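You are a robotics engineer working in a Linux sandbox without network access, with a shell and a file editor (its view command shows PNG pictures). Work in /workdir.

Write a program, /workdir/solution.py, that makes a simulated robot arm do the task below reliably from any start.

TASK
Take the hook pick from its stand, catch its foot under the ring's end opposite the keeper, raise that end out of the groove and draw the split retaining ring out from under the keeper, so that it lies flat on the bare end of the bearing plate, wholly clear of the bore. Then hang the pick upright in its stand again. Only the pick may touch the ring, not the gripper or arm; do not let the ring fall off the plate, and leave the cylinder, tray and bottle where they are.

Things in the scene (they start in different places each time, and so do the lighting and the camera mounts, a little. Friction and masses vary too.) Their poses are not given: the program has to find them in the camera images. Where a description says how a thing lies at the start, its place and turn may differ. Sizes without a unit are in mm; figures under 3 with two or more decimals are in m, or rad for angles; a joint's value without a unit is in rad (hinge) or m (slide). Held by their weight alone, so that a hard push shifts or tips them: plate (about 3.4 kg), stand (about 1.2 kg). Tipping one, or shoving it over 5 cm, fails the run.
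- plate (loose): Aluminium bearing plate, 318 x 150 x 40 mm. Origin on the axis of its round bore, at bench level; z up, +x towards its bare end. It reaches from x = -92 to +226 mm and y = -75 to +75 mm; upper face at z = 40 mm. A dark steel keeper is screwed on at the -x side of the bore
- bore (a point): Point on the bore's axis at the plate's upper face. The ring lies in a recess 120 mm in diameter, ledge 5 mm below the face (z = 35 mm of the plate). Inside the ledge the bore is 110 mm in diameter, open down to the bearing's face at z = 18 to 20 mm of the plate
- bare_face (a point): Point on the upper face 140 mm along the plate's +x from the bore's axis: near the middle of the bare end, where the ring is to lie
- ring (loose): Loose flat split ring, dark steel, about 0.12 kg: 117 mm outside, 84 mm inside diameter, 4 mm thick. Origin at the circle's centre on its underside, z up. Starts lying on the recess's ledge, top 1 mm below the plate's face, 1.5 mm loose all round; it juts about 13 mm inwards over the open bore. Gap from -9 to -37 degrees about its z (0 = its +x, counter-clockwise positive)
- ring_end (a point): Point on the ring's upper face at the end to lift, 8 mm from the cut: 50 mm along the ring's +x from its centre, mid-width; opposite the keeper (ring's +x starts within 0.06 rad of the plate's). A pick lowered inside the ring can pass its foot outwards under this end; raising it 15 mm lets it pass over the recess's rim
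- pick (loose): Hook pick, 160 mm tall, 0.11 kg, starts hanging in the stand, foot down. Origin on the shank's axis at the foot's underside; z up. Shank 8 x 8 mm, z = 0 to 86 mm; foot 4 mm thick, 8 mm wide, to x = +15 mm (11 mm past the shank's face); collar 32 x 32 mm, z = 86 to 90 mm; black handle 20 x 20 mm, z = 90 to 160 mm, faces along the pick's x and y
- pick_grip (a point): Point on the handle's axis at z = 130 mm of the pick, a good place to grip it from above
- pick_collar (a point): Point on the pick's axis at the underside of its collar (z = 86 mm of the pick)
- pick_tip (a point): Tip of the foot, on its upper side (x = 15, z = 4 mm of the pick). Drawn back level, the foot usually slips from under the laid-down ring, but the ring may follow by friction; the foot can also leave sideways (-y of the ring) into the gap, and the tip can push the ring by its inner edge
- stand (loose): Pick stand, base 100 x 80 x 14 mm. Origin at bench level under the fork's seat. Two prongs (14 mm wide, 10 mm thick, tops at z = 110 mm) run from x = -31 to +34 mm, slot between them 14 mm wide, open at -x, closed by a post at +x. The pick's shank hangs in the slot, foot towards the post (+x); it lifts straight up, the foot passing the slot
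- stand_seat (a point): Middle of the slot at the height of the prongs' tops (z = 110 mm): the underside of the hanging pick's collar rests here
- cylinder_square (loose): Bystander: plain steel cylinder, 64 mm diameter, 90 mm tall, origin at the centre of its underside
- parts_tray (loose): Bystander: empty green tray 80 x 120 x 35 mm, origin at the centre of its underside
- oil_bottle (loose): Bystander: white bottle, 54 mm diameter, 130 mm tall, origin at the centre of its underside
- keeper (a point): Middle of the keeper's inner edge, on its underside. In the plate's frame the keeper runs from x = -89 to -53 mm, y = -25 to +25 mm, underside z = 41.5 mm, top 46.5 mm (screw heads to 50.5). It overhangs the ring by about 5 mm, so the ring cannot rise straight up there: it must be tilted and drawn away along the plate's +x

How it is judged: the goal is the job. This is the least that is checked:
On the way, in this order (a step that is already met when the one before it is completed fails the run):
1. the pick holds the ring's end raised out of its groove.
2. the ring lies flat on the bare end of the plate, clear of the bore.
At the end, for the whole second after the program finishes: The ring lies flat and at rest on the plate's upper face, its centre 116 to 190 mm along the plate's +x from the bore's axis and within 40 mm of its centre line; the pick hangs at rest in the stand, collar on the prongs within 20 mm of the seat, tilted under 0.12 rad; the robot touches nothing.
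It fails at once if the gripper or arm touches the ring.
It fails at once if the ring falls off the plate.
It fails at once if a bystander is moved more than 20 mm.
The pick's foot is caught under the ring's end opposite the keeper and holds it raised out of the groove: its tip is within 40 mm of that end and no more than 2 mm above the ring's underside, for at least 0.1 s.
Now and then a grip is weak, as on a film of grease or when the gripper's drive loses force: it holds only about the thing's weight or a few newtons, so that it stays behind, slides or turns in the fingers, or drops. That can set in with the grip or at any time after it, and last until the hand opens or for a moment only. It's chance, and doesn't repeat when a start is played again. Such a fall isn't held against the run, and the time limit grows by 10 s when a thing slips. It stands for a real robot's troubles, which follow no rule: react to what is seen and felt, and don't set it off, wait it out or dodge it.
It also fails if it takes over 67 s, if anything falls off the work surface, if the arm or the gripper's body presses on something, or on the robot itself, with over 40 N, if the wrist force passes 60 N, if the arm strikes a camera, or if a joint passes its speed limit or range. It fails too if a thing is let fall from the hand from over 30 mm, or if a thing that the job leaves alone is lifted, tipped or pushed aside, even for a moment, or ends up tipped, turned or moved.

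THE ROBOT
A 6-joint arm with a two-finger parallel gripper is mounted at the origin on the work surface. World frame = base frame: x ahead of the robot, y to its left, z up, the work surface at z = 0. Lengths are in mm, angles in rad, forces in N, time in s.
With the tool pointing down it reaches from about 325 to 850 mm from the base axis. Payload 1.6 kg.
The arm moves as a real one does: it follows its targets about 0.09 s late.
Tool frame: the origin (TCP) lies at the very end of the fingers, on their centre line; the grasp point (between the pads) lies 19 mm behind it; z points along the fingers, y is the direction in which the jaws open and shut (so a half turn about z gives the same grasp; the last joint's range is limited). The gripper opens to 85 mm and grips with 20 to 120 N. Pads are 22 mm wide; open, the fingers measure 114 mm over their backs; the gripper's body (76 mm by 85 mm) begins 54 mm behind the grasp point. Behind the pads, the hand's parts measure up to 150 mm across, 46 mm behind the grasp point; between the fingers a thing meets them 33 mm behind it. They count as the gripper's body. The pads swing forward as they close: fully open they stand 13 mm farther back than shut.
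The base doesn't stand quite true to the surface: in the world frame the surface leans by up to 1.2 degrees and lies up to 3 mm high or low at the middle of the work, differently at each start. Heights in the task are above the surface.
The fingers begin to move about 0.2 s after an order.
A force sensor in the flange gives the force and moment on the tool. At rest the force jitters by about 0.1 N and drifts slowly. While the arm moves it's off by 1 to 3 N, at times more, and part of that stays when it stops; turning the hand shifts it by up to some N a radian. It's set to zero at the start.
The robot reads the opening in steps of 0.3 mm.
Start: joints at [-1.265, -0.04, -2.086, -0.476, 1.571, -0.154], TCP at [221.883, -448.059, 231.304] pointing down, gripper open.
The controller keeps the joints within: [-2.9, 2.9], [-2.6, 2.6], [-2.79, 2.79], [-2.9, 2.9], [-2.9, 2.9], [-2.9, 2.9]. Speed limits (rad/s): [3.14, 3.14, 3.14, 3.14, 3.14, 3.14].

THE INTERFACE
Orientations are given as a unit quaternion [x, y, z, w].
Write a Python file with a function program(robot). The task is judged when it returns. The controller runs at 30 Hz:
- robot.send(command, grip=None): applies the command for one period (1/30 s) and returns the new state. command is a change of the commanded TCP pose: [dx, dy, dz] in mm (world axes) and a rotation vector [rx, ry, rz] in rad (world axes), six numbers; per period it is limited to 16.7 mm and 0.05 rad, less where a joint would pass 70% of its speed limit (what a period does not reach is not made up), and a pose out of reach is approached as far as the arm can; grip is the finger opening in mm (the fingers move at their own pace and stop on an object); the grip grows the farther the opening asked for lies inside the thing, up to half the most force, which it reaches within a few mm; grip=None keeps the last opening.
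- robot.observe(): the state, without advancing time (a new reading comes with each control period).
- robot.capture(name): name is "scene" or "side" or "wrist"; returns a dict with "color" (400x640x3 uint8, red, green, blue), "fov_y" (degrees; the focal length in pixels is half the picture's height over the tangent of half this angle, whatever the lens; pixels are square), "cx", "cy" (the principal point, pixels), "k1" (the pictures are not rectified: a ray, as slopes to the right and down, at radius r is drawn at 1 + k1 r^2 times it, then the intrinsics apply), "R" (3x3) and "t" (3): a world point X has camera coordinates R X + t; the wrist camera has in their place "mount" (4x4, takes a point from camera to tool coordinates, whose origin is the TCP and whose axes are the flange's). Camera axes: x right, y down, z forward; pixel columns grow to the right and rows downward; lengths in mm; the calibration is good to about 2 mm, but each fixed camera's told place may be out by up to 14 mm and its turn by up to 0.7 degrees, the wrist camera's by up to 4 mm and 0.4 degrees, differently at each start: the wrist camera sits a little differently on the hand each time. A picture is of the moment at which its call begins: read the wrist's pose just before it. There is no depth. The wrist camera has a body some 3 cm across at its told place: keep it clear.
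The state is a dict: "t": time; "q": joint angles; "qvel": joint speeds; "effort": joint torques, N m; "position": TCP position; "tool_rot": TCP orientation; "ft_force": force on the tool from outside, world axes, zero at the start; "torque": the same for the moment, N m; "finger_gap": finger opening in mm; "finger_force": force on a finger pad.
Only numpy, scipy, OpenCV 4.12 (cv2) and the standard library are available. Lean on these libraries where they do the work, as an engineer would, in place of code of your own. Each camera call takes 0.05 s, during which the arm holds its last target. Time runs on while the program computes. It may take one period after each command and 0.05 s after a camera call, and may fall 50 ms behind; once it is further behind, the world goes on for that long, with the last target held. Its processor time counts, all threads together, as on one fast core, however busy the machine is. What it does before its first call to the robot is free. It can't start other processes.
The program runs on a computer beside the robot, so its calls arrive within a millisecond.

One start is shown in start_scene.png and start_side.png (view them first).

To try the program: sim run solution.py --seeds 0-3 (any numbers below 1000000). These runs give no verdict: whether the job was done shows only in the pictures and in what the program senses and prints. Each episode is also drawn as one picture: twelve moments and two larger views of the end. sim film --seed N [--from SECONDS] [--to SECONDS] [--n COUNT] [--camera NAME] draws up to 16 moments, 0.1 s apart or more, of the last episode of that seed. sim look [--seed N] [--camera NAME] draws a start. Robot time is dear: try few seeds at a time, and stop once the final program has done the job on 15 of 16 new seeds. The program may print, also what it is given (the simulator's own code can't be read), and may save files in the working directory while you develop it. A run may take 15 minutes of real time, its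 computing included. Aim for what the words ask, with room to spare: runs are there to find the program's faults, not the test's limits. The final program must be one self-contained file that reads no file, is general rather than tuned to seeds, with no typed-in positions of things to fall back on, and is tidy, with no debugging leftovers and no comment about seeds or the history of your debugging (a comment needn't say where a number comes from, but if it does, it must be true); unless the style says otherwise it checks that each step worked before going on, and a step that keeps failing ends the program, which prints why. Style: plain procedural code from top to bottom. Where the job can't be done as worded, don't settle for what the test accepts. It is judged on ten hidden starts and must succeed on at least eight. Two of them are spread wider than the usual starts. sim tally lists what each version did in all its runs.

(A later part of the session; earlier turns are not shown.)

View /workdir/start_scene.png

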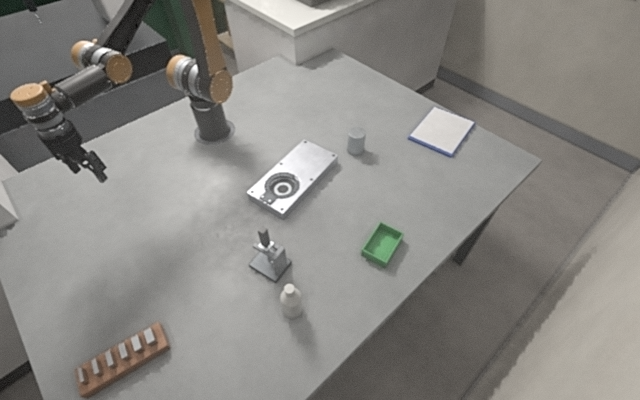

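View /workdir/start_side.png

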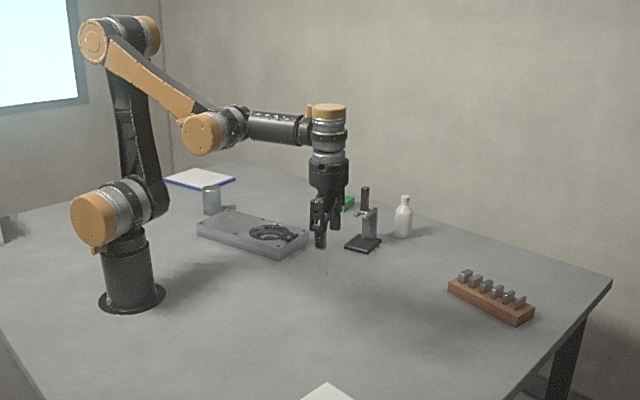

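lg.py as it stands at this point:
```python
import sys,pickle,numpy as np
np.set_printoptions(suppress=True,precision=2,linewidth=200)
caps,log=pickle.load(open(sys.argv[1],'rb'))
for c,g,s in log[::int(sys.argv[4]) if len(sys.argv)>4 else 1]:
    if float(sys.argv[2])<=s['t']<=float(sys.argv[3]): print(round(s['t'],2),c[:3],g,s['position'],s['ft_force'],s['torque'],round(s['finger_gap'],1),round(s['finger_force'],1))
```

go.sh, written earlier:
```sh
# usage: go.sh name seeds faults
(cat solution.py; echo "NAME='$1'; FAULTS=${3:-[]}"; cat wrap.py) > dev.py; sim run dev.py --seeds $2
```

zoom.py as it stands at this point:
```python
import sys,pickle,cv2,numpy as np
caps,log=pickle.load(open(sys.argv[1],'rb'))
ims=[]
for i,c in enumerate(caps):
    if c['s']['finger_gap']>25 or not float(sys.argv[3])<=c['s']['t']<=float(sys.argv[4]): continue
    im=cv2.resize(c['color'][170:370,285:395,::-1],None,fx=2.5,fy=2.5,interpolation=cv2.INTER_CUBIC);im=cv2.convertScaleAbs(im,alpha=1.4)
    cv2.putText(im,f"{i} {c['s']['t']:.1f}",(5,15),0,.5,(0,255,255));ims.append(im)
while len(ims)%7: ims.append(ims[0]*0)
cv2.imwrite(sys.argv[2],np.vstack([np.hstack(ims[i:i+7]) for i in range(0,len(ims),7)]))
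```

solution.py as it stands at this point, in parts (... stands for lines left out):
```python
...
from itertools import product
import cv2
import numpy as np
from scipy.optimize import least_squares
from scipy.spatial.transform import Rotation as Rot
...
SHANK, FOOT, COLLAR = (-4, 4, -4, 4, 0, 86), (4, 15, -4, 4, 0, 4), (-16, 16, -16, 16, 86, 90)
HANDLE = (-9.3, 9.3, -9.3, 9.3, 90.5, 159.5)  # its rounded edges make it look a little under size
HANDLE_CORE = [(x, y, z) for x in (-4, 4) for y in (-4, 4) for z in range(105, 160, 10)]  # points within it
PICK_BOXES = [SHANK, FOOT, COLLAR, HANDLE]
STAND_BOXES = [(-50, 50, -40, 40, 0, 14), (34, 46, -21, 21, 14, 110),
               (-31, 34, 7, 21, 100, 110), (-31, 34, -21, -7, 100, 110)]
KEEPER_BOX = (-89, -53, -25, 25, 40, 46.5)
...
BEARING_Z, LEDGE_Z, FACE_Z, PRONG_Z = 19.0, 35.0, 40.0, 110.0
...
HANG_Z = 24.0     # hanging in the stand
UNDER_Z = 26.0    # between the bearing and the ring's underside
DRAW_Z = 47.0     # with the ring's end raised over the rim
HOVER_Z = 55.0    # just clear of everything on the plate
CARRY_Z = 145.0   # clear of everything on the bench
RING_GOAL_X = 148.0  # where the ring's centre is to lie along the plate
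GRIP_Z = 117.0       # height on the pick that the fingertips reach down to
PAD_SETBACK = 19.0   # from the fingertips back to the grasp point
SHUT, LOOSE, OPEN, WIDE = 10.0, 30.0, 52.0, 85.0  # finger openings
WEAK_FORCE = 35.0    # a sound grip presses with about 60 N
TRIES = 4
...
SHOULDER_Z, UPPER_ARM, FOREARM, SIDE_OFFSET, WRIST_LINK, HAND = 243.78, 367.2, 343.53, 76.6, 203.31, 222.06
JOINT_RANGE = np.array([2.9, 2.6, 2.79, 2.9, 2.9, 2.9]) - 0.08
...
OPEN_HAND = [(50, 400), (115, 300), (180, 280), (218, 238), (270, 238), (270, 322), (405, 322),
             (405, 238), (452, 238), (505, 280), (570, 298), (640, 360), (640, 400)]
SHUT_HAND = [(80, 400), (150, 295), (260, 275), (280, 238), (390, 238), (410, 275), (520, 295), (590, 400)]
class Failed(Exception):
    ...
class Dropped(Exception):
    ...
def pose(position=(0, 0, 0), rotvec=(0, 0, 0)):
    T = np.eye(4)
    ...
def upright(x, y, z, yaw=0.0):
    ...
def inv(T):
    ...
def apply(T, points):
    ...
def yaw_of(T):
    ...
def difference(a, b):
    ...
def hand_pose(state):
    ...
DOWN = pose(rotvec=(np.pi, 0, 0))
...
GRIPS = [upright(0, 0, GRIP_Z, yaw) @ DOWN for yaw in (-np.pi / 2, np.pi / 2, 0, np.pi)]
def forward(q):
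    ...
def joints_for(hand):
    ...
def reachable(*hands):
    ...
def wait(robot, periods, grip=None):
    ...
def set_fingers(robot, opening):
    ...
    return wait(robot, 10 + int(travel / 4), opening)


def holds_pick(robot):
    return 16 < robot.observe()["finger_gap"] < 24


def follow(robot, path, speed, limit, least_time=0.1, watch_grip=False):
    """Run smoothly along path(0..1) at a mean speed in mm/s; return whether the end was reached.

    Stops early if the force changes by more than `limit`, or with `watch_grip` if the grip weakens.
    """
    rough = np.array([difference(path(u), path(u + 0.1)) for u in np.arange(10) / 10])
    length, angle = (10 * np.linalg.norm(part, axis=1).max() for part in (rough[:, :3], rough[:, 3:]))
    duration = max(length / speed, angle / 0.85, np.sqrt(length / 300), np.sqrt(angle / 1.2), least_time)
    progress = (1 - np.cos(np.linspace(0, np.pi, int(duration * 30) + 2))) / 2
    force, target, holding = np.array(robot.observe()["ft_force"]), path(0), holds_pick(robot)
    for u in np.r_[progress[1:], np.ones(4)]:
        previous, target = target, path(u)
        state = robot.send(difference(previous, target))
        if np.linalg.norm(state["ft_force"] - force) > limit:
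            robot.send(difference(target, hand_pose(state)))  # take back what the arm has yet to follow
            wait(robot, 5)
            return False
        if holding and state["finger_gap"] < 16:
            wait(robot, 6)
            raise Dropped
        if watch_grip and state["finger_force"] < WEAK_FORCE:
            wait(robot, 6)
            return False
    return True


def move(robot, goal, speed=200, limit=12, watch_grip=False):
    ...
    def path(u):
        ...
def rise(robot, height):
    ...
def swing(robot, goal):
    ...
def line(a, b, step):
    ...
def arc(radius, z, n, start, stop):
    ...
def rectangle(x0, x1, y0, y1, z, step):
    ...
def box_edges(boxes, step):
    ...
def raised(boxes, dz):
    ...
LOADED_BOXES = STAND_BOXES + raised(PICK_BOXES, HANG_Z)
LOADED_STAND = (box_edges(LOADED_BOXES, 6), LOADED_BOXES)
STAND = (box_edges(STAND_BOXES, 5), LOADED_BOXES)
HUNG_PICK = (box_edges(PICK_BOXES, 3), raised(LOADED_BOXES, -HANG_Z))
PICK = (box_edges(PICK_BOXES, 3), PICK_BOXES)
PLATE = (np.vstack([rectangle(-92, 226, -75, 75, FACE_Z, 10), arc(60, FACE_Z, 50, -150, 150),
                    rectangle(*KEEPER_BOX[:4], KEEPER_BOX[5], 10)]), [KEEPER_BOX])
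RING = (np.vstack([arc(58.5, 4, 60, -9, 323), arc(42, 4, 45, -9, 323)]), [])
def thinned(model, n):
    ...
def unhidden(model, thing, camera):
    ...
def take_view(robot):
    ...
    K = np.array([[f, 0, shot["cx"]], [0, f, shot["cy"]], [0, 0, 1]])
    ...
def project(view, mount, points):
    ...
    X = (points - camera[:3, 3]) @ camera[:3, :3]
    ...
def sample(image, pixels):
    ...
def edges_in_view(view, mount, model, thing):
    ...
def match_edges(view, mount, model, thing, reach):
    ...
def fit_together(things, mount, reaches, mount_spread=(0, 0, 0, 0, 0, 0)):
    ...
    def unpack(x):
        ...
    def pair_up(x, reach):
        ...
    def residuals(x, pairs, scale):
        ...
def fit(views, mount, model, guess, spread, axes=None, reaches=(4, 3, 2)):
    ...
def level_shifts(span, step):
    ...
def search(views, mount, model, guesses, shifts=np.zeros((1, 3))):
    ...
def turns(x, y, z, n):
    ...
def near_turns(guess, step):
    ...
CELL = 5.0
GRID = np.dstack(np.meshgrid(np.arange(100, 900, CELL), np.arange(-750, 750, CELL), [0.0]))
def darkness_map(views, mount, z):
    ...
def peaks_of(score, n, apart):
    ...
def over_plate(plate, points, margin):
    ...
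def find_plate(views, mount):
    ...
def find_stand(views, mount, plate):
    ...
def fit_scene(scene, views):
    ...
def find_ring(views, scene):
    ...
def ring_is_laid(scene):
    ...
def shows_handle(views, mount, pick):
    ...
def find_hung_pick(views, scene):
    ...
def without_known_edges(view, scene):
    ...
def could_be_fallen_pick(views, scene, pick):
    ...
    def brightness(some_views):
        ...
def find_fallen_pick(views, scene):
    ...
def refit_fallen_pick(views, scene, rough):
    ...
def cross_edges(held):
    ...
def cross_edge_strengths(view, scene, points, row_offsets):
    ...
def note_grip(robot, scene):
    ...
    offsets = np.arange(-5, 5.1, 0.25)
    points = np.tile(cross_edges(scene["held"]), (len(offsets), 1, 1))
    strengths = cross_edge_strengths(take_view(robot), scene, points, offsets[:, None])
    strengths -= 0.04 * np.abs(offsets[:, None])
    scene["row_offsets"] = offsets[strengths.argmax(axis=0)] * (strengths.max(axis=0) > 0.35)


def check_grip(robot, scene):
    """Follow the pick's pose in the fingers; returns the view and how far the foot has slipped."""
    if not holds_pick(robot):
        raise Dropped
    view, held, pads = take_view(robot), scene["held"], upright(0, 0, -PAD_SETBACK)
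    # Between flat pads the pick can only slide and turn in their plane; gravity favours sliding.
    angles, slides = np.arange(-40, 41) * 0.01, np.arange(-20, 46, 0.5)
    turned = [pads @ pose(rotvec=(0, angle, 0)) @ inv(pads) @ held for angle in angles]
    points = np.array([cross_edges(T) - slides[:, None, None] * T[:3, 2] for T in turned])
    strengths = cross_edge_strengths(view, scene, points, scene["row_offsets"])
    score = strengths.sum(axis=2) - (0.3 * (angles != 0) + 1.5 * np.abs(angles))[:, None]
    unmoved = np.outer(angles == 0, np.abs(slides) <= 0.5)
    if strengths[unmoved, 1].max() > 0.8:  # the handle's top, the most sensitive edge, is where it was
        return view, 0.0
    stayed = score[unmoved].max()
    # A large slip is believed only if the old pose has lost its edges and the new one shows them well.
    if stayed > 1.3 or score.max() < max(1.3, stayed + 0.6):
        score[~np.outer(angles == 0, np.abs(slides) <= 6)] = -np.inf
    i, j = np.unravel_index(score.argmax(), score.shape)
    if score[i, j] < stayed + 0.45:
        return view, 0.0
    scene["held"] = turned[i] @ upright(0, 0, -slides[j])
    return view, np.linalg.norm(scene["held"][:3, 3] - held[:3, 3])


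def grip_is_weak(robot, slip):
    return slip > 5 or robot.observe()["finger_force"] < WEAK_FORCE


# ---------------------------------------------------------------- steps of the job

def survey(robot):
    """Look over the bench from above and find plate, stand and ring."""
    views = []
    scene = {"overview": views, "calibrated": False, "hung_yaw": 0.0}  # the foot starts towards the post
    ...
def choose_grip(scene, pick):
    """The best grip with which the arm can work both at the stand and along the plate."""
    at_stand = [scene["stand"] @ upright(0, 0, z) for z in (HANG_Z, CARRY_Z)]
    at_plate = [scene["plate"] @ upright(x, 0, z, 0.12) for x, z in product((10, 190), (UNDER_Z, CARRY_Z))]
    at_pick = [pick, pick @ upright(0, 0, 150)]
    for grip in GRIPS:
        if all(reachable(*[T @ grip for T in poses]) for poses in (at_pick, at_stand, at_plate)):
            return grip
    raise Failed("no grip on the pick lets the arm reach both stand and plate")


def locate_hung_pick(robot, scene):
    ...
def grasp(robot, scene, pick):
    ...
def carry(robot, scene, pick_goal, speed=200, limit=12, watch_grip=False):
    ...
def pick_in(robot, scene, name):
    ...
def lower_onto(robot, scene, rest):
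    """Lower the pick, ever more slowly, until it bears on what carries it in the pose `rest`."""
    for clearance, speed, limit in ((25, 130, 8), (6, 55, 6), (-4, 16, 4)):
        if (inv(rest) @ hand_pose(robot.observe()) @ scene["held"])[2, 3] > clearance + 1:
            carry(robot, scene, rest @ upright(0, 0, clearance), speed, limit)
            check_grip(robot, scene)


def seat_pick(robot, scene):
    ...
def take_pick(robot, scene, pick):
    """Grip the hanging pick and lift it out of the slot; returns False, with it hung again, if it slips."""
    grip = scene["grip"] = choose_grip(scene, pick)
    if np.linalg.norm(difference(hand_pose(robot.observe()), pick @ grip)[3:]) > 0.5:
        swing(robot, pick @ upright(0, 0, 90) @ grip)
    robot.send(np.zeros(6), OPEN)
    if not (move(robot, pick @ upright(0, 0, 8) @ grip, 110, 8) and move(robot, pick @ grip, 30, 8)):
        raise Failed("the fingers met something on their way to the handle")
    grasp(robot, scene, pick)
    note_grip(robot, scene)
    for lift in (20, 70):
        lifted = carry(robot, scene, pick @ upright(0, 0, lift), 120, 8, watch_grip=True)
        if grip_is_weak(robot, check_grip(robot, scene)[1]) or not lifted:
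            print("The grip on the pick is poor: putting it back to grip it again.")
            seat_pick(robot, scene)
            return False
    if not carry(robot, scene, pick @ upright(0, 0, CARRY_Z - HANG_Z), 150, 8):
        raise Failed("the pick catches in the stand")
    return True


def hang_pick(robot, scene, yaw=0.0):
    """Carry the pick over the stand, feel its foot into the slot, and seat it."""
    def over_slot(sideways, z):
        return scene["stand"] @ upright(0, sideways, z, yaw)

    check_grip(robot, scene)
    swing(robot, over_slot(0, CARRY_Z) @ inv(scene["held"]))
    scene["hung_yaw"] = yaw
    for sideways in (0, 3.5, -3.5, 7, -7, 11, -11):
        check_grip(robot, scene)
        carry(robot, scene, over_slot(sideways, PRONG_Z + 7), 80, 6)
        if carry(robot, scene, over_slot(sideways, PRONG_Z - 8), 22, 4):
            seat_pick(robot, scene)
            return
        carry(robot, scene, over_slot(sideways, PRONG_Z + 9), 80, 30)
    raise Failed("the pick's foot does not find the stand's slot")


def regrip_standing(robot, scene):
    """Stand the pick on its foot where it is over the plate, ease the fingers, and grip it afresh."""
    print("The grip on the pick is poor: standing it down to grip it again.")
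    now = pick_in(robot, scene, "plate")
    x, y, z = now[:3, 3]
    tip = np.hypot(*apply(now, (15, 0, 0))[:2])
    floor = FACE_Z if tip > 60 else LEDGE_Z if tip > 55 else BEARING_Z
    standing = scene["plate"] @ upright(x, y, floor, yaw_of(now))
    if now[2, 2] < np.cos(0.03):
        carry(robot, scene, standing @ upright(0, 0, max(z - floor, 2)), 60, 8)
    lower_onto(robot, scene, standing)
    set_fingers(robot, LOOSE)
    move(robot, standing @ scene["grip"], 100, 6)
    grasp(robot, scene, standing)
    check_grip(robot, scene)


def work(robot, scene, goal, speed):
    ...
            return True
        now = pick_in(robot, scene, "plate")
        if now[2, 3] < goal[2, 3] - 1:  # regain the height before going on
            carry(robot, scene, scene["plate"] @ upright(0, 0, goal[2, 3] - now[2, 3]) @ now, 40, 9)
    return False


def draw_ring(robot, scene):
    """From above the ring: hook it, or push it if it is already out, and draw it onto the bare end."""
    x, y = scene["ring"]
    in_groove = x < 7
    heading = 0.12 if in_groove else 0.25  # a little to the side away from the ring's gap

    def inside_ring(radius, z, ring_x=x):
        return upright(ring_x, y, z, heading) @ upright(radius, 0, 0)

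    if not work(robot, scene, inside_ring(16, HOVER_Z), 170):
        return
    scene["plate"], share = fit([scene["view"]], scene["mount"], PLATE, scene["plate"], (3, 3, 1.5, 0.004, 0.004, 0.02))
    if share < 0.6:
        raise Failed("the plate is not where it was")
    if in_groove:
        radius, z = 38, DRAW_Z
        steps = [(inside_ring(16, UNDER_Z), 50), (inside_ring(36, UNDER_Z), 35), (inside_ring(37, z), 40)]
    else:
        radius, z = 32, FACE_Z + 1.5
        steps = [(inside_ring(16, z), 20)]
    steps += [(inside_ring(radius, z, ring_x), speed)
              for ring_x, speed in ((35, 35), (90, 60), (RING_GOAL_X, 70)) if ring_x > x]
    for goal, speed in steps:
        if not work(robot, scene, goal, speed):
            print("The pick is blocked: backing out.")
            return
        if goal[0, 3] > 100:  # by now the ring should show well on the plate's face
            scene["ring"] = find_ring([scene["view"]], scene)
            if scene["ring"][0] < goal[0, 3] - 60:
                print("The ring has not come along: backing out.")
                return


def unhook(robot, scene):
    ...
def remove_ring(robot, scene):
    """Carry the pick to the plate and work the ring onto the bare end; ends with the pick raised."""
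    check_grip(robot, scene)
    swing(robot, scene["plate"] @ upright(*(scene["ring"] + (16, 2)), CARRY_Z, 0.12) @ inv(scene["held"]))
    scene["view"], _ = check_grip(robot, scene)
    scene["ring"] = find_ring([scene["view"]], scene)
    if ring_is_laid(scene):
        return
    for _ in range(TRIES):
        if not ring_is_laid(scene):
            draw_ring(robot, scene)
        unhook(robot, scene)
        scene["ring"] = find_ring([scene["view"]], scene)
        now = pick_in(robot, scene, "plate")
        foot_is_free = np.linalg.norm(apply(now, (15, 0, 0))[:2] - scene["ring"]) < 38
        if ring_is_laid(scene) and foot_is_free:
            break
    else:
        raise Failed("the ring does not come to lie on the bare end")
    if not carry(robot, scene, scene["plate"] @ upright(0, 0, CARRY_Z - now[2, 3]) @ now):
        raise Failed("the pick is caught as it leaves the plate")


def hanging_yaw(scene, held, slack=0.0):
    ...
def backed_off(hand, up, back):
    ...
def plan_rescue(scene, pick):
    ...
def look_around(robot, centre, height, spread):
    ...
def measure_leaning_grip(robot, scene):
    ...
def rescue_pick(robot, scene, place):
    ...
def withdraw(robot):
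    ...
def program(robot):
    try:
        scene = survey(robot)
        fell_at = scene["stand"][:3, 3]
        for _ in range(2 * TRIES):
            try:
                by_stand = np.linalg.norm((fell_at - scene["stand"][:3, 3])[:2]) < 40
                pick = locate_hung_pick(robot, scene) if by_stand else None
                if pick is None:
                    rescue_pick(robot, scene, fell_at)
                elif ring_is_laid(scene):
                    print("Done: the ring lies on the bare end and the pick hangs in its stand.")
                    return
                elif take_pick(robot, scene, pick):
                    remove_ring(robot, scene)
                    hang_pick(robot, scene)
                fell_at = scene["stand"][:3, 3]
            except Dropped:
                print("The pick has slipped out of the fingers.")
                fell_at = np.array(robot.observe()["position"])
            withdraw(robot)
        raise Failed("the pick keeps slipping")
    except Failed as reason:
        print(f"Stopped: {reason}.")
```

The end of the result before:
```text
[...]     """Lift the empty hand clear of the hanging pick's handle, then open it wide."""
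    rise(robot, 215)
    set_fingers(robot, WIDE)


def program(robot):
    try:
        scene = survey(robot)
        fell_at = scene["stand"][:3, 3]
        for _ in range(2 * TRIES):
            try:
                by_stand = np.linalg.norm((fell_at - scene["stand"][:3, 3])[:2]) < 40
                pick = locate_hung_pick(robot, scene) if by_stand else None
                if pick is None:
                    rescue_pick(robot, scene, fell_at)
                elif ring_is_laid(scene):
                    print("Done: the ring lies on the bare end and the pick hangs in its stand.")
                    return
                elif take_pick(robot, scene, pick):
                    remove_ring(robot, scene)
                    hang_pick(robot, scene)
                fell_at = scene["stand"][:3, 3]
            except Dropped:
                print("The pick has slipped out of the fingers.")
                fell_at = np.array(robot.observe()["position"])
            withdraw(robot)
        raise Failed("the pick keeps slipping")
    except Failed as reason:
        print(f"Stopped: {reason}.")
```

```bash
cd /workdir; python3 - <<'E'
s=open('solution.py').read()
s=s.replace("for sideways in (0, 3.5, -3.5, 7, -7, 11, -11):","for sideways in (0, 3.5, -3.5, 0, 7, -7, 11, -11):")
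s=s.replace('''                    print("Done: the ring lies on the bare end and the pick hangs in its stand.")
''','''                    (x, y), seat = scene["ring"], np.hypot(*(inv(scene["stand"]) @ pick)[:2, 3])
                    print(f"Done: the ring lies at ({x:.0f}, {y:.0f}) mm on the plate "
                          f"and the pick hangs {seat:.0f} mm from its seat.")
''')
open('solution.py','w').write(s)
E
bash go.sh i 14 "[('remove_ring',0.3,9,19.6),('unhook',0.8,9,20.6)]" | grep -v -e drawn -e fit_scene
```

```text
seed 14: ran (33.47 s, 3.77 s of it while the program computed)
  peaks (forces smoothed over 0.04 s; joint_speed as a share of its limit): {'wrist_N': 6.78, 'joint_speed': 0.32}
  printed:
    5.0   find_ring [ 0.2 -0.1]
    8.6   find_hung_pick [-3.   0.7 23.8  0.2  0.6 -0.5]
    8.6 > take_pick
    12.0 > remove_ring
    12.6   low force
    15.0   find_ring [ 0.8 -0.5]
    15.2   follow ('stopped', array([606. ,  24.3, 261.8]))
    15.3 > regrip_standing
    The grip on the pick is poor: standing it down to grip it again.
    17.5   follow ('stopped', array([611.1,  23.5, 136.2]))
    18.6   check_grip (np.float64(23.2), array([ -0. ,  -6.8, -22.6,  -2.3,   0. ,  -0. ]))
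    19.3   low force
    20.5   follow ('stopped', array([608.4,  24.1, 194.9]))
    20.5 > regrip_standing
    The grip on the pick is poor: standing it down to grip it again.
    23.6   low force
    The pick has slipped out of the fingers.
    25.4 > rescue_pick
    28.3   refit_fallen_pick (array([747.4,  42.4,  31.1]), array([-9.3,  1.7,  3.2]), array([-3. ,  1.1, -9.5]), np.float64(0.17144612340670526))
    28.4   refit_fallen_pick (array([758.6,  55.5,  50. ]), array([-9.9, -1.4, -0.5]), array([-1.4,  9.9, -1. ]), np.float64(0.13880586313228493))
    32.0   refit_fallen_pick (array([677.5,  69.4,  12.4]), array([ 9.7, -2.4,  0.8]), array([ 1.1,  1. , -9.9]), np.float64(0.27004642580660404))
    32.1   refit_fallen_pick (array([761.5,  25.4,  16.2]), array([ 0.5,  9.9, -1. ]), array([-0.2,  1. ,  9.9]), np.float64(0.19838838655365862))
    32.1   find_ring [-0.  -0.4]
    Stopped: the fallen pick lies where the arm cannot both grip it and hang it.
    tag 417188
1 run
```

```bash
cd /workdir; sim film --seed 14 --from 17.2 --to 24.7 --n 16 --camera wrist; python3 lg.py d/i_417188.pkl 16.8 23.8 3
```

```text
picture: /workdir/pics/part_2_14.png
16.9 [ 0.01  0.01 -0.21] 19.6 [609.73  23.67 141.35] [ 0.63 -0.24  0.04] [ 0.01  0.04 -0.02] 19.6 26.0
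17.0 [ 0.02  0.02 -0.58] 19.6 [609.92  23.61 141.07] [ 0.71  0.24 -0.31] [ 0.01  0.04 -0.01] 19.6 26.0
17.1 [ 0.03  0.02 -0.79] 19.6 [609.92  23.56 139.44] [ 0.38  0.75 -0.2 ] [ 0.    0.04 -0.01] 19.6 26.0
17.2 [ 0.03  0.02 -0.79] 19.6 [609.93  23.51 137.08] [ 0.73  0.43 -0.56] [ 0.01  0.04 -0.02] 19.6 26.0
17.3 [ 0.52 -0.41  2.64] 19.6 [610.99  23.53 136.16] [-0.92  0.93  7.8 ] [ 0.05  0.43 -0.01] 19.6 27.1
17.4 [0. 0. 0.] 19.6 [611.05  23.5  136.17] [-1.03  0.74  6.4 ] [ 0.05  0.39 -0.01] 19.6 26.9
17.55 [0. 0. 0.] 30.0 [611.06  23.51 136.18] [-0.98  0.75  6.5 ] [ 0.04  0.38 -0.  ] 19.6 26.9
17.65 [0. 0. 0.] 30.0 [611.07  23.5  136.18] [-1.19  0.58  6.41] [ 0.04  0.39 -0.01] 19.6 26.9
17.75 [0. 0. 0.] 30.0 [610.78  23.53 135.82] [-0.22  0.94 -1.15] [-0.    0.05 -0.01] 23.2 0.0
17.85 [0. 0. 0.] 30.0 [610.64  23.38 135.73] [0.1  0.58 0.21] [-0.    0.02 -0.01] 30.1 0.0
17.95 [-0.05  0.1   0.02] 30.0 [610.48  23.38 135.57] [-0.09  0.32 -0.09] [ 0.    0.02 -0.  ] 30.1 0.0
18.05 [-0.05  0.1   0.02] 30.0 [610.03  23.4  135.13] [0.84 0.03 0.1 ] [-0.    0.02 -0.01] 30.1 0.0
18.15 [0. 0. 0.] 30.0 [609.59  23.45 134.9 ] [ 1.11  0.09 -0.39] [ 0.01  0.03 -0.02] 30.1 0.0
18.25 [0. 0. 0.] 10.0 [609.56  23.45 135.17] [ 1.05  0.44 -0.45] [-0.    0.03 -0.02] 30.1 0.0
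18.35 [0. 0. 0.] 10.0 [609.58  23.45 135.41] [ 0.83 -0.04 -0.32] [-0.01  0.02 -0.01] 30.1 0.0
18.45 [0. 0. 0.] 10.0 [609.7   23.52 135.69] [ 1.25  0.13 -0.52] [-0.    0.02 -0.02] 21.7 0.0
18.55 [0. 0. 0.] 10.0 [609.84  23.72 135.93] [ 1.11  0.09 -0.8 ] [-0.    0.01 -0.02] 18.9 58.4
18.7 [-0.01  0.    0.22] 10.0 [609.87  23.89 135.97] [ 0.9  -0.06 -1.26] [-0.01  0.04 -0.01] 18.9 58.3
18.8 [-0.02  0.    0.66] 10.0 [609.81  23.96 136.47] [ 0.85  0.18 -1.69] [-0.01  0.03 -0.02] 18.9 58.3
18.9 [-0.03  0.    1.06] 10.0 [609.86  23.99 138.4 ] [ 0.71 -0.26 -1.89] [-0.01  0.04 -0.  ] 18.9 58.3
19.0 [-0.04  0.    1.42] 10.0 [609.87  23.99 141.53] [ 0.35  0.06 -2.37] [-0.01  0.03 -0.01] 18.9 58.3
19.1 [-0.05  0.    1.71] 10.0 [609.81  24.01 145.74] [ 0.97  0.18 -2.45] [-0.02  0.04 -0.02] 18.9 58.3
19.2 [-0.06  0.    1.92] 10.0 [609.71  24.03 150.8 ] [ 0.11 -0.44 -1.95] [-0.01  0.04 -0.01] 18.9 58.3
19.3 [-0.06  0.    2.05] 10.0 [609.57  24.24 156.47] [ 0.77 -0.31 -2.03] [ 0.01  0.02 -0.01] 18.9 59.0
19.4 [-0.06  0.    2.08] 10.0 [609.41  24.28 162.6 ] [ 0.72  0.19 -1.79] [-0.01  0.04 -0.02] 19.6 18.4
19.5 [-0.06  0.    2.02] 10.0 [609.21  24.05 168.83] [ 0.9   0.39 -1.72] [-0.03  0.04 -0.02] 19.6 15.4
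19.6 [-0.06  0.    1.86] 10.0 [609.03  24.08 174.89] [ 0.09  1.07 -2.63] [-0.03  0.02 -0.01] 19.6 15.3
19.7 [-0.05  0.    1.62] 10.0 [608.86  24.08 180.52] [ 0.83  0.62 -2.39] [-0.02  0.03 -0.02] 19.6 15.3
19.8 [-0.04  0.    1.31] 10.0 [608.71  24.1  185.49] [ 0.01  0.71 -1.9 ] [-0.02  0.03 -0.01] 19.6 15.3
19.9 [-0.03  0.    0.93] 10.0 [608.57  24.1  189.53] [ 1.07  0.91 -0.93] [-0.02  0.04 -0.02] 19.6 15.3
20.0 [-0.02  0.    0.52] 10.0 [608.48  24.12 192.46] [ 0.84  0.47 -1.83] [-0.02  0.03 -0.02] 19.6 15.3
20.1 [-0.    0.    0.07] 10.0 [608.42  24.11 194.18] [ 0.31  0.29 -1.59] [-0.01  0.03 -0.02] 19.6 15.3
20.2 [0. 0. 0.] 10.0 [608.36  24.12 194.64] [ 0.47  0.54 -1.79] [-0.01  0.03 -0.02] 19.6 15.3
20.3 [0. 0. 0.] 10.0 [608.24  24.14 194.59] [ 0.32  0.3  -2.13] [-0.01  0.04 -0.01] 19.6 15.3
20.4 [0. 0. 0.] 10.0 [608.4   24.15 194.95] [ 0.49  0.13 -1.78] [-0.01  0.03 -0.01] 19.6 15.3
20.55 [0.34 0.13 0.02] 10.0 [608.35  24.11 194.94] [ 0.51  0.12 -1.92] [-0.01  0.03 -0.01] 19.6 15.3
20.65 [1.26 0.47 0.08] 10.0 [609.39  24.47 195.84] [ 0.64  0.09 -1.71] [-0.03  0.06 -0.01] 19.6 15.3
20.75 [0. 0. 0.] 10.0 [612.69  25.73 196.77] [ 0.7  -0.05 -1.7 ] [-0.   -0.04 -0.01] 19.6 15.3
20.85 [0. 0. 0.] 10.0 [613.62  26.8  196.51] [ 0.54  0.42 -1.26] [ 0.02 -0.01 -0.  ] 19.6 15.3
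20.95 [ 0.03 -0.16 -2.59] 10.0 [613.49  26.5  195.13] [ 0.15  0.49 -1.61] [ 0.02  0.04 -0.02] 19.6 15.3
21.05 [ 0.02 -0.11 -1.79] 10.0 [614.55  25.91 190.27] [ 0.9   0.19 -0.03] [ 0.01 -0.01 -0.02] 19.6 15.3
21.15 [0. 0. 0.] 10.0 [613.64  25.67 183.4 ] [ 0.38  0.39 -2.01] [ 0.01  0.02 -0.01] 19.6 15.3
21.3 [ 0.01  0.01 -0.44] 10.0 [613.82  25.49 182.5 ] [ 0.84  0.57 -0.79] [ 0.01  0.01 -0.02] 19.6 15.3
21.4 [ 0.07  0.07 -2.5 ] 10.0 [614.12  25.48 181.25] [ 0.26  0.37 -0.82] [ 0.01  0.   -0.02] 19.6 15.3
21.5 [ 0.07  0.07 -2.5 ] 10.0 [614.04  25.48 174.71] [ 1.09 -0.47 -0.41] [ 0.03  0.01 -0.01] 19.6 15.3
21.6 [ 0.01  0.01 -0.44] 10.0 [613.68  25.75 166.87] [ 0.83  1.01 -1.9 ] [ 0.01  0.01 -0.02] 19.6 15.3
21.7 [0. 0. 0.] 10.0 [613.71  25.92 163.97] [ 0.87  0.08 -0.77] [ 0.02  0.01 -0.02] 19.6 15.3
21.85 [ 0.01  0.   -0.21] 10.0 [614.1   25.97 164.19] [ 0.9   0.23 -0.52] [ 0.01  0.01 -0.02] 19.6 15.3
21.95 [ 0.04  0.   -0.59] 10.0 [614.27  25.98 163.92] [ 0.94  0.34 -0.35] [ 0.02  0.01 -0.02] 19.6 15.3
22.05 [ 0.05  0.01 -0.8 ] 10.0 [614.29  26.04 162.26] [ 0.29  0.17 -1.14] [ 0.01  0.01 -0.01] 19.6 15.3
22.15 [ 0.05  0.01 -0.8 ] 10.0 [614.35  26.1  159.86] [ 0.49 -0.02 -1.06] [ 0.02  0.01 -0.01] 19.6 15.3
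22.25 [ 0.04  0.   -0.59] 10.0 [614.43  26.16 157.39] [ 0.31  0.05 -0.6 ] [ 0.01  0.01 -0.01] 19.6 15.3
22.35 [ 0.01  0.   -0.21] 10.0 [614.52  26.2  155.54] [ 0.71  0.04 -0.39] [ 0.02  0.01 -0.01] 19.6 15.3
22.45 [0. 0. 0.] 10.0 [614.58  26.2  154.69] [ 0.4   0.06 -0.84] [ 0.02  0.01 -0.01] 19.6 15.3
22.6 [0. 0. 0.] 30.0 [614.67  26.04 154.7 ] [ 0.64  0.38 -1.  ] [ 0.01  0.   -0.01] 19.6 15.3
22.7 [0. 0. 0.] 30.0 [614.68  25.97 154.71] [ 0.89  0.52 -0.57] [ 0.02  0.01 -0.02] 19.6 15.3
22.8 [0. 0. 0.] 30.0 [614.76  25.91 154.81] [1.04 0.46 0.8 ] [ 0.02  0.   -0.02] 23.2 0.0
22.9 [0. 0. 0.] 30.0 [614.77  25.9  154.8 ] [0.67 0.8  0.62] [ 0.01  0.   -0.02] 30.1 0.0
23.0 [ 0.06  0.02 -0.72] 30.0 [614.77  25.89 154.79] [0.41 0.69 0.24] [ 0.02  0.01 -0.02] 30.1 0.0
23.1 [ 0.29  0.09 -3.61] 30.0 [615.67  25.99 153.1 ] [0.88 1.31 1.55] [ 0.01 -0.   -0.01] 30.1 0.0
23.2 [ 0.17  0.05 -2.05] 30.0 [615.97  26.21 143.94] [ 0.24  0.49 -0.63] [ 0.01  0.01 -0.01] 30.1 0.0
23.3 [0. 0. 0.] 30.0 [615.49  26.23 136.32] [ 0.05  0.18 -0.71] [ 0.01  0.05 -0.01] 30.1 0.0
23.4 [0. 0. 0.] 10.0 [616.14  25.94 135.92] [ 0.93 -0.    0.12] [-0.    0.02 -0.02] 30.1 0.0
23.5 [0. 0. 0.] 10.0 [616.39  26.04 136.13] [ 0.62  0.36 -0.04] [-0.    0.03 -0.01] 30.1 0.0
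23.6 [0. 0. 0.] 10.0 [616.34  26.15 136.09] [ 0.99  0.16 -0.05] [ 0.    0.03 -0.02] 26.5 0.0
23.7 [0. 0. 0.] 10.0 [616.29  26.22 136.02] [1.   0.39 0.01] [ 0.    0.02 -0.02] 11.7 0.0
23.8 [0.   0.   0.76] 10.0 [616.27  26.28 135.99] [ 0.18  0.42 -0.04] [-0.    0.03 -0.01] 9.9 0.0
```

View /workdir/pics/part_2_14.png

```bash
cd /workdir; sed -i 's/\[170:370,285:395/[110:370,285:395/' zoom.py; python3 zoom.py d/i_417188.pkl m.png 16 23
```

View /workdir/m.png

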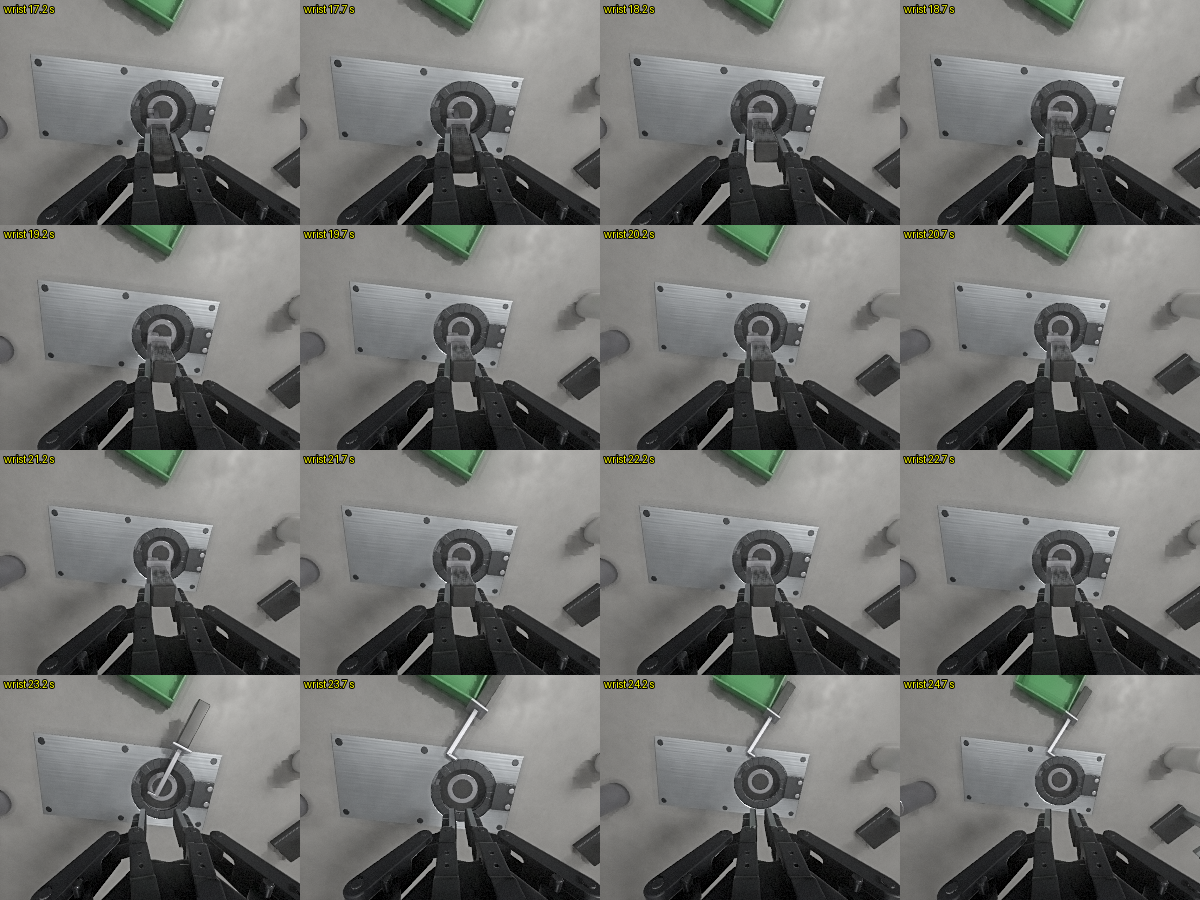

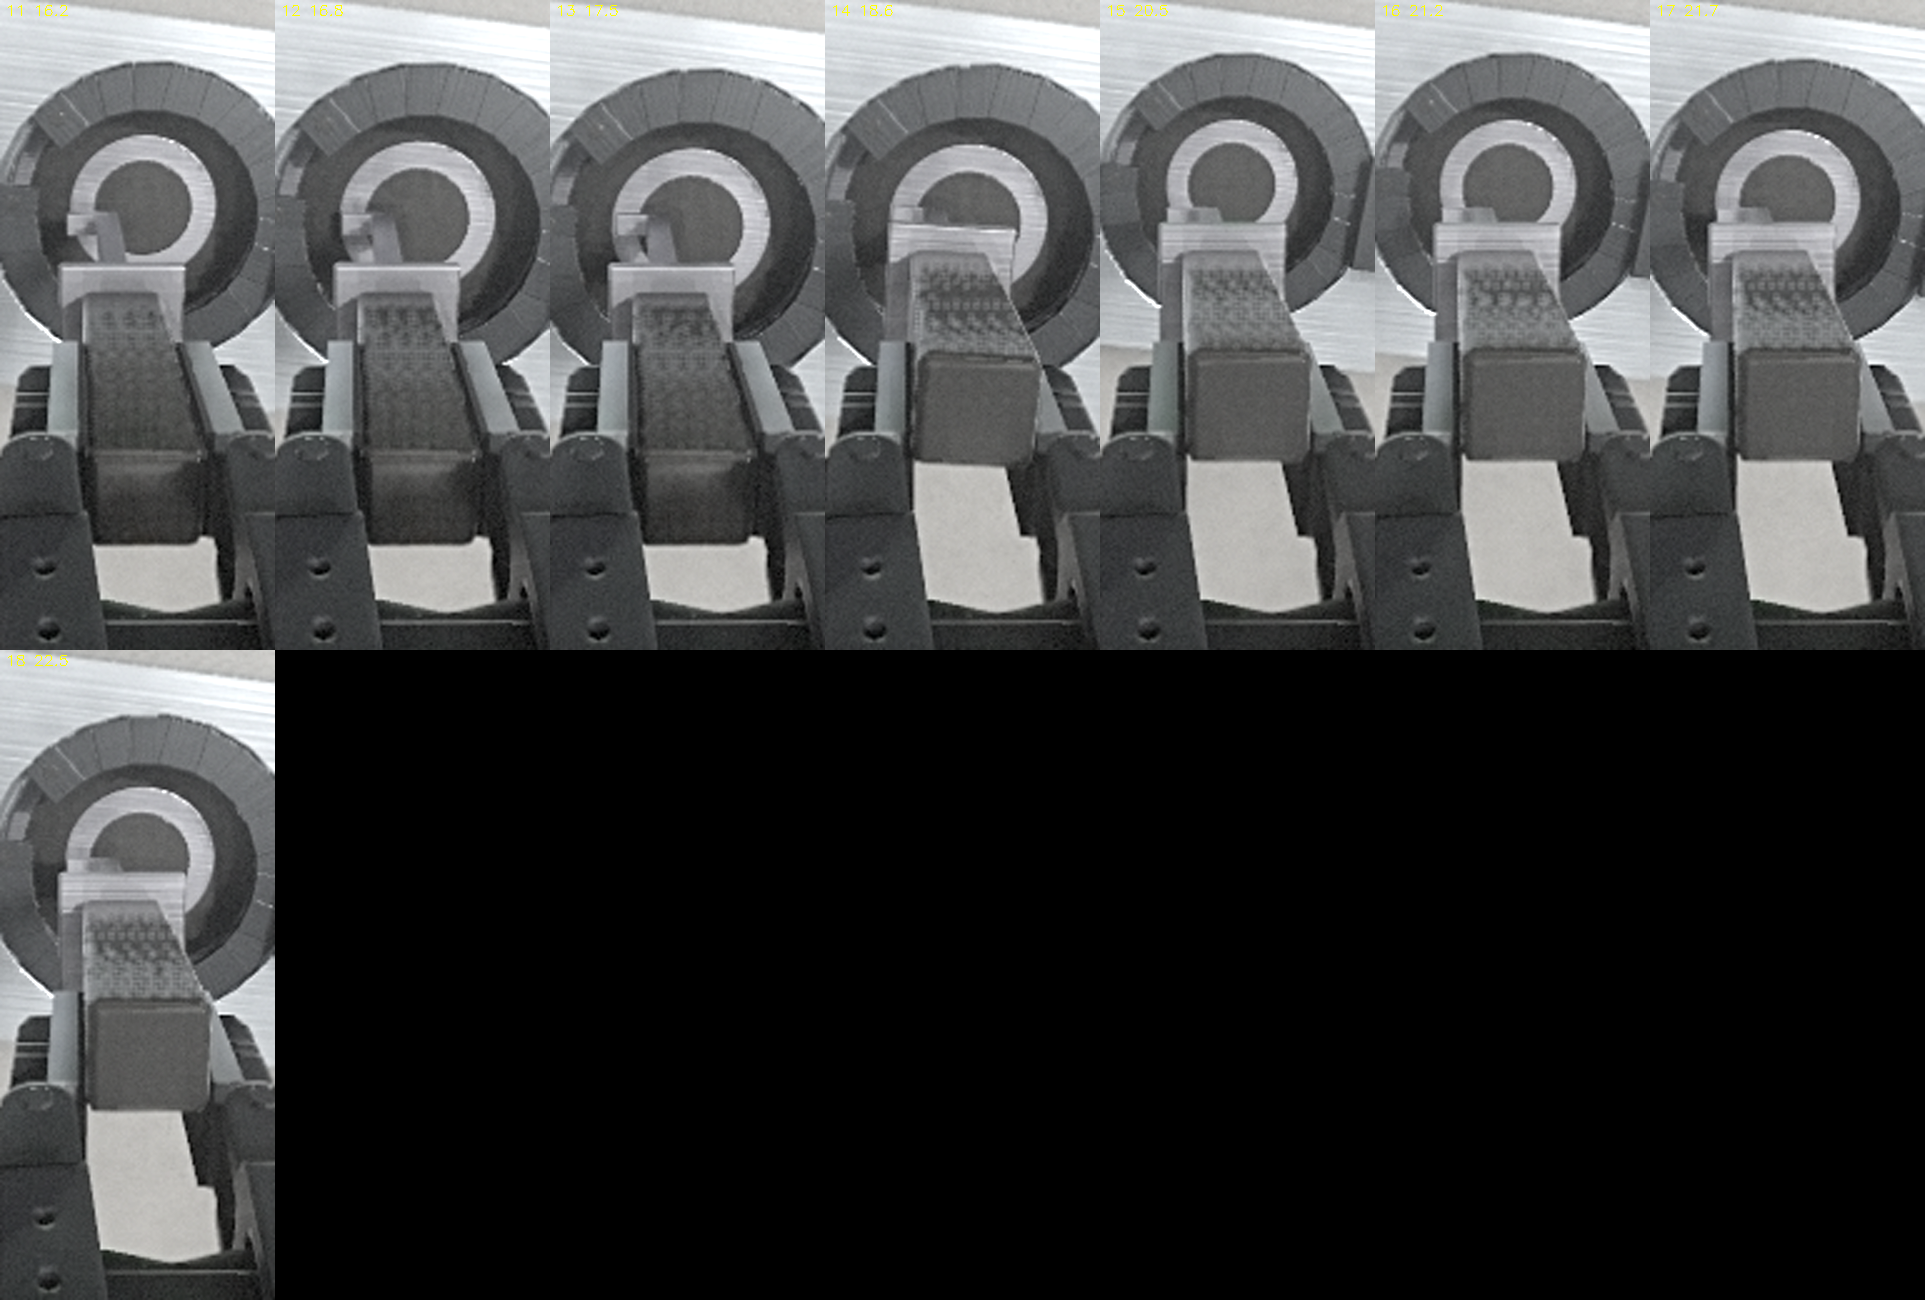

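```bash
cd /workdir; python3 - <<'E'
s=open('solution.py').read()
def rep(a,b):
    global s
    assert s.count(a)==1,(s.count(a),a); s=s.replace(a,b)
rep('''def follow(''','''def squeezes_firmly(robot):
    return robot.observe()["finger_force"] >= WEAK_FORCE


def follow(''')
rep('''    for u in np.r_[progress[1:], np.ones(4)]:''','''    watch_grip = watch_grip and squeezes_firmly(robot)
    for u in np.r_[progress[1:], np.ones(4)]:''')
rep('''if watch_grip and state["finger_force"] < WEAK_FORCE:''','''if watch_grip and not squeezes_firmly(robot):''')
rep('''def grip_is_weak(robot, slip):
    return slip > 5 or robot.observe()["finger_force"] < WEAK_FORCE


''','')
rep('''        if grip_is_weak(robot, check_grip(robot, scene)[1]) or not lifted:''','''        _, slip = check_grip(robot, scene)
        if slip > 5 or not lifted or not squeezes_firmly(robot):''')
rep('''def check_grip(robot, scene):
    """Follow the pick's pose in the fingers; returns the view and how far the foot has slipped."""''','''def check_grip(robot, scene, was_standing=False):
    """Follow the pick's pose in the fingers; returns the view and how far the foot has slipped."""''')
rep('''    view, held, pads = take_view(robot), scene["held"], upright(0, 0, -PAD_SETBACK)
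    # Between flat pads the pick can only slide and turn in their plane; gravity favours sliding.
    angles, slides = np.arange(-40, 41) * 0.01, np.arange(-20, 46, 0.5)
    turned = [pads @ pose(rotvec=(0, angle, 0)) @ inv(pads) @ held for angle in angles]
''','''    view, held = take_view(robot), scene["held"]
    if was_standing:  # left to stand, the pick may have leant over about its foot
        pivot, angles, slides = pose(held[:3, 3]), np.arange(-40, 41) * 0.004, np.arange(-6, 6.1, 0.5)
    else:  # between flat pads it can only slide and turn in their plane, and gravity favours sliding
        pivot, angles, slides = upright(0, 0, -PAD_SETBACK), np.arange(-40, 41) * 0.01, np.arange(-20, 46, 0.5)
    turned = [pivot @ pose(rotvec=(0, angle, 0)) @ inv(pivot) @ held for angle in angles]
''')
rep('''    """Lower the pick, ever more slowly, until it bears on what carries it in the pose `rest`."""
    for clearance''','''    """Lower the pick, ever more slowly, onto what carries it in the pose `rest`; returns whether that was felt."""
    free = True
    for clearance''')
rep('''            carry(robot, scene, rest @ upright(0, 0, clearance), speed, limit)
            check_grip(robot, scene)
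''','''            free = carry(robot, scene, rest @ upright(0, 0, clearance), speed, limit)
            check_grip(robot, scene)
    return not free
''')
a=s.index('    lower_onto(robot, scene, standing)');b=s.index('def draw_ring')
s=s[:a]+'''    hand = standing @ scene["grip"]
    if not lower_onto(robot, scene, standing):
        move(robot, upright(0, 0, -2) @ hand, 22, 4)  # a weak grip just slides back down the handle
    set_fingers(robot, LOOSE)
    if np.linalg.norm(hand[:3, 3] - robot.observe()["position"]) > 4:
        move(robot, hand, 100, 6)
    grasp(robot, scene, standing)
    check_grip(robot, scene, was_standing=True)


def work(robot, scene, goal, speed):
    """Bring the pick to a pose in the plate's frame, renewing a slipping grip; returns False if blocked."""
    slipped_before = False
    for _ in range(TRIES):
        arrived = carry(robot, scene, scene["plate"] @ goal, speed, 9, watch_grip=True)
        scene["view"], slip = check_grip(robot, scene)
        astray = np.linalg.norm((scene["grip"] @ scene["held"])[:3, 3]) > 18
        if astray or (slip > 2 and (slipped_before or not squeezes_firmly(robot))):
            regrip_standing(robot, scene)
        elif arrived and slip <= 2:
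            return True
        slipped_before = slip > 2
        now = pick_in(robot, scene, "plate")
        if now[2, 3] < goal[2, 3] - 1:  # regain the height before going on
            carry(robot, scene, scene["plate"] @ upright(0, 0, goal[2, 3] - now[2, 3]) @ now, 50, 9)
    return False


'''+s[b:]
rep('''    if not work(robot, scene, inside_ring(16, HOVER_Z), 170):''','''    # Over the bearing's flat middle, a slipping pick can be stood down.
    entry = -4 if in_groove else 16
    if not work(robot, scene, inside_ring(entry, HOVER_Z), 170):''')
rep("[(inside_ring(16, UNDER_Z), 50), (inside_ring(36, UNDER_Z), 35),","[(inside_ring(entry, UNDER_Z), 50), (inside_ring(36, UNDER_Z), 45),")
rep("[(inside_ring(16, z), 20)]","[(inside_ring(entry, z), 20)]")
rep('''upright(*(scene["ring"] + (16, 2)), CARRY_Z, 0.12)''','''upright(*scene["ring"], CARRY_Z, 0.12)''')
rep('''    if not carry(robot, scene, scene["plate"] @ upright(0, 0, CARRY_Z - now[2, 3]) @ now):''','''    if not squeezes_firmly(robot):  # from here on, a slip would be a fall
        regrip_standing(robot, scene)
    if not carry(robot, scene, scene["plate"] @ upright(now[0, 3], now[1, 3], CARRY_Z, yaw_of(now))):''')
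rep("product((10, 190)","product((0, 190)")
open('solution.py','w').write(s)
E
bash go.sh j 14 "[('draw_ring',0.9,9,20.6),('unhook',0.3,9,19.6)]" | grep -v -e drawn -e fit_scene; bash go.sh j 15 "[('remove_ring',0.5,9,19.7),('unhook',1.4,9,20.6)]" | grep -v -e drawn -e fit_scene
```

```text
seed 14: ran (39.74 s, 1.11 s of it while the program computed)
  peaks (forces smoothed over 0.04 s; joint_speed as a share of its limit): {'wrist_N': 4.12, 'joint_speed': 0.32}
  printed:
    5.0   find_ring [ 0.2 -0.1]
    8.6   find_hung_pick [-3.2  0.7 23.8  0.2  0.7 -0.5]
    8.6 > take_pick
    12.0 > remove_ring
    15.0   find_ring [ 0.6 -0.6]
    16.1   low force
    16.4   follow ('stopped', array([616.7,   7.4, 151. ]))
    16.4   check_grip (np.float64(12.0), array([ -0. ,  -0.1, -12.2,   0. ,   0. ,  -0. ]))
    16.4 > regrip_standing
    The grip on the pick is poor: standing it down to grip it again.
    17.1   check_grip (np.float64(5.0), array([-0. , -0.1, -7.2,  0. ,  0. , -0. ]))
    18.5   check_grip (np.float64(3.0), array([-0. ,  0.4, -1. ,  0.1,  0. ,  0. ]))
    23.4   find_ring [91.2  1.7]
    24.4   find_ring [148.1   1.4]
    24.4 > unhook
    24.9   low force
    25.2   follow ('stopped', array([559.9, 214.3, 160.9]))
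    26.8   find_ring [156.2   2.3]
    26.8 > regrip_standing
    The grip on the pick is poor: standing it down to grip it again.
    28.3   follow ('stopped', array([577.9, 164.4, 154.2]))
    29.2   check_grip (np.float64(5.0), array([-0. ,  0.1, -1.5,  0.1,  0. ,  0. ]))
    29.9 > hang_pick
    38.4   find_hung_pick [-0.5 -1.7 24.   0.2  0.4 -0. ]
    Done: the ring lies at (156, 2) mm on the plate and the pick hangs 2 mm from its seat.
    tag 417188
1 run
seed 15: ran (32.82 s, 0.98 s of it while the program computed)
  peaks (forces smoothed over 0.04 s; joint_speed as a share of its limit): {'wrist_N': 9.29, 'joint_speed': 0.58}
  printed:
    4.9   find_ring [ 0.4 -0.4]
    7.4   find_hung_pick [-1.5 -0.6 24.1 -0.2  0.3  3.2]
    7.4 > take_pick
    10.8 > remove_ring
    11.6   low force
    12.7   find_ring [ 0.6 -1.4]
    18.4   find_ring [90.4 -0.1]
    19.4   find_ring [149.2   0. ]
    19.4 > unhook
    21.0   low force
    21.3   follow ('stopped', array([635. ,  -9.4, 179.1]))
    21.3   check_grip (np.float64(22.5), array([ -0. ,   0.4, -22.6,   0. ,   0. ,  -0. ]))
    21.3 > regrip_standing
    The grip on the pick is poor: standing it down to grip it again.
    21.6   follow ('stopped', array([634.5,  -5.8, 178.3]))
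    23.9   find_ring [155.4   0.1]
    24.5 > hang_pick
    29.3   follow ('stopped', array([453.3, 243.9, 143.4]))
    31.5   find_hung_pick [ 0.8  1.2 24.  -0.2  0.3 -2.7]
    Done: the ring lies at (155, 0) mm on the plate and the pick hangs 1 mm from its seat.
    tag 427682
1 run
```

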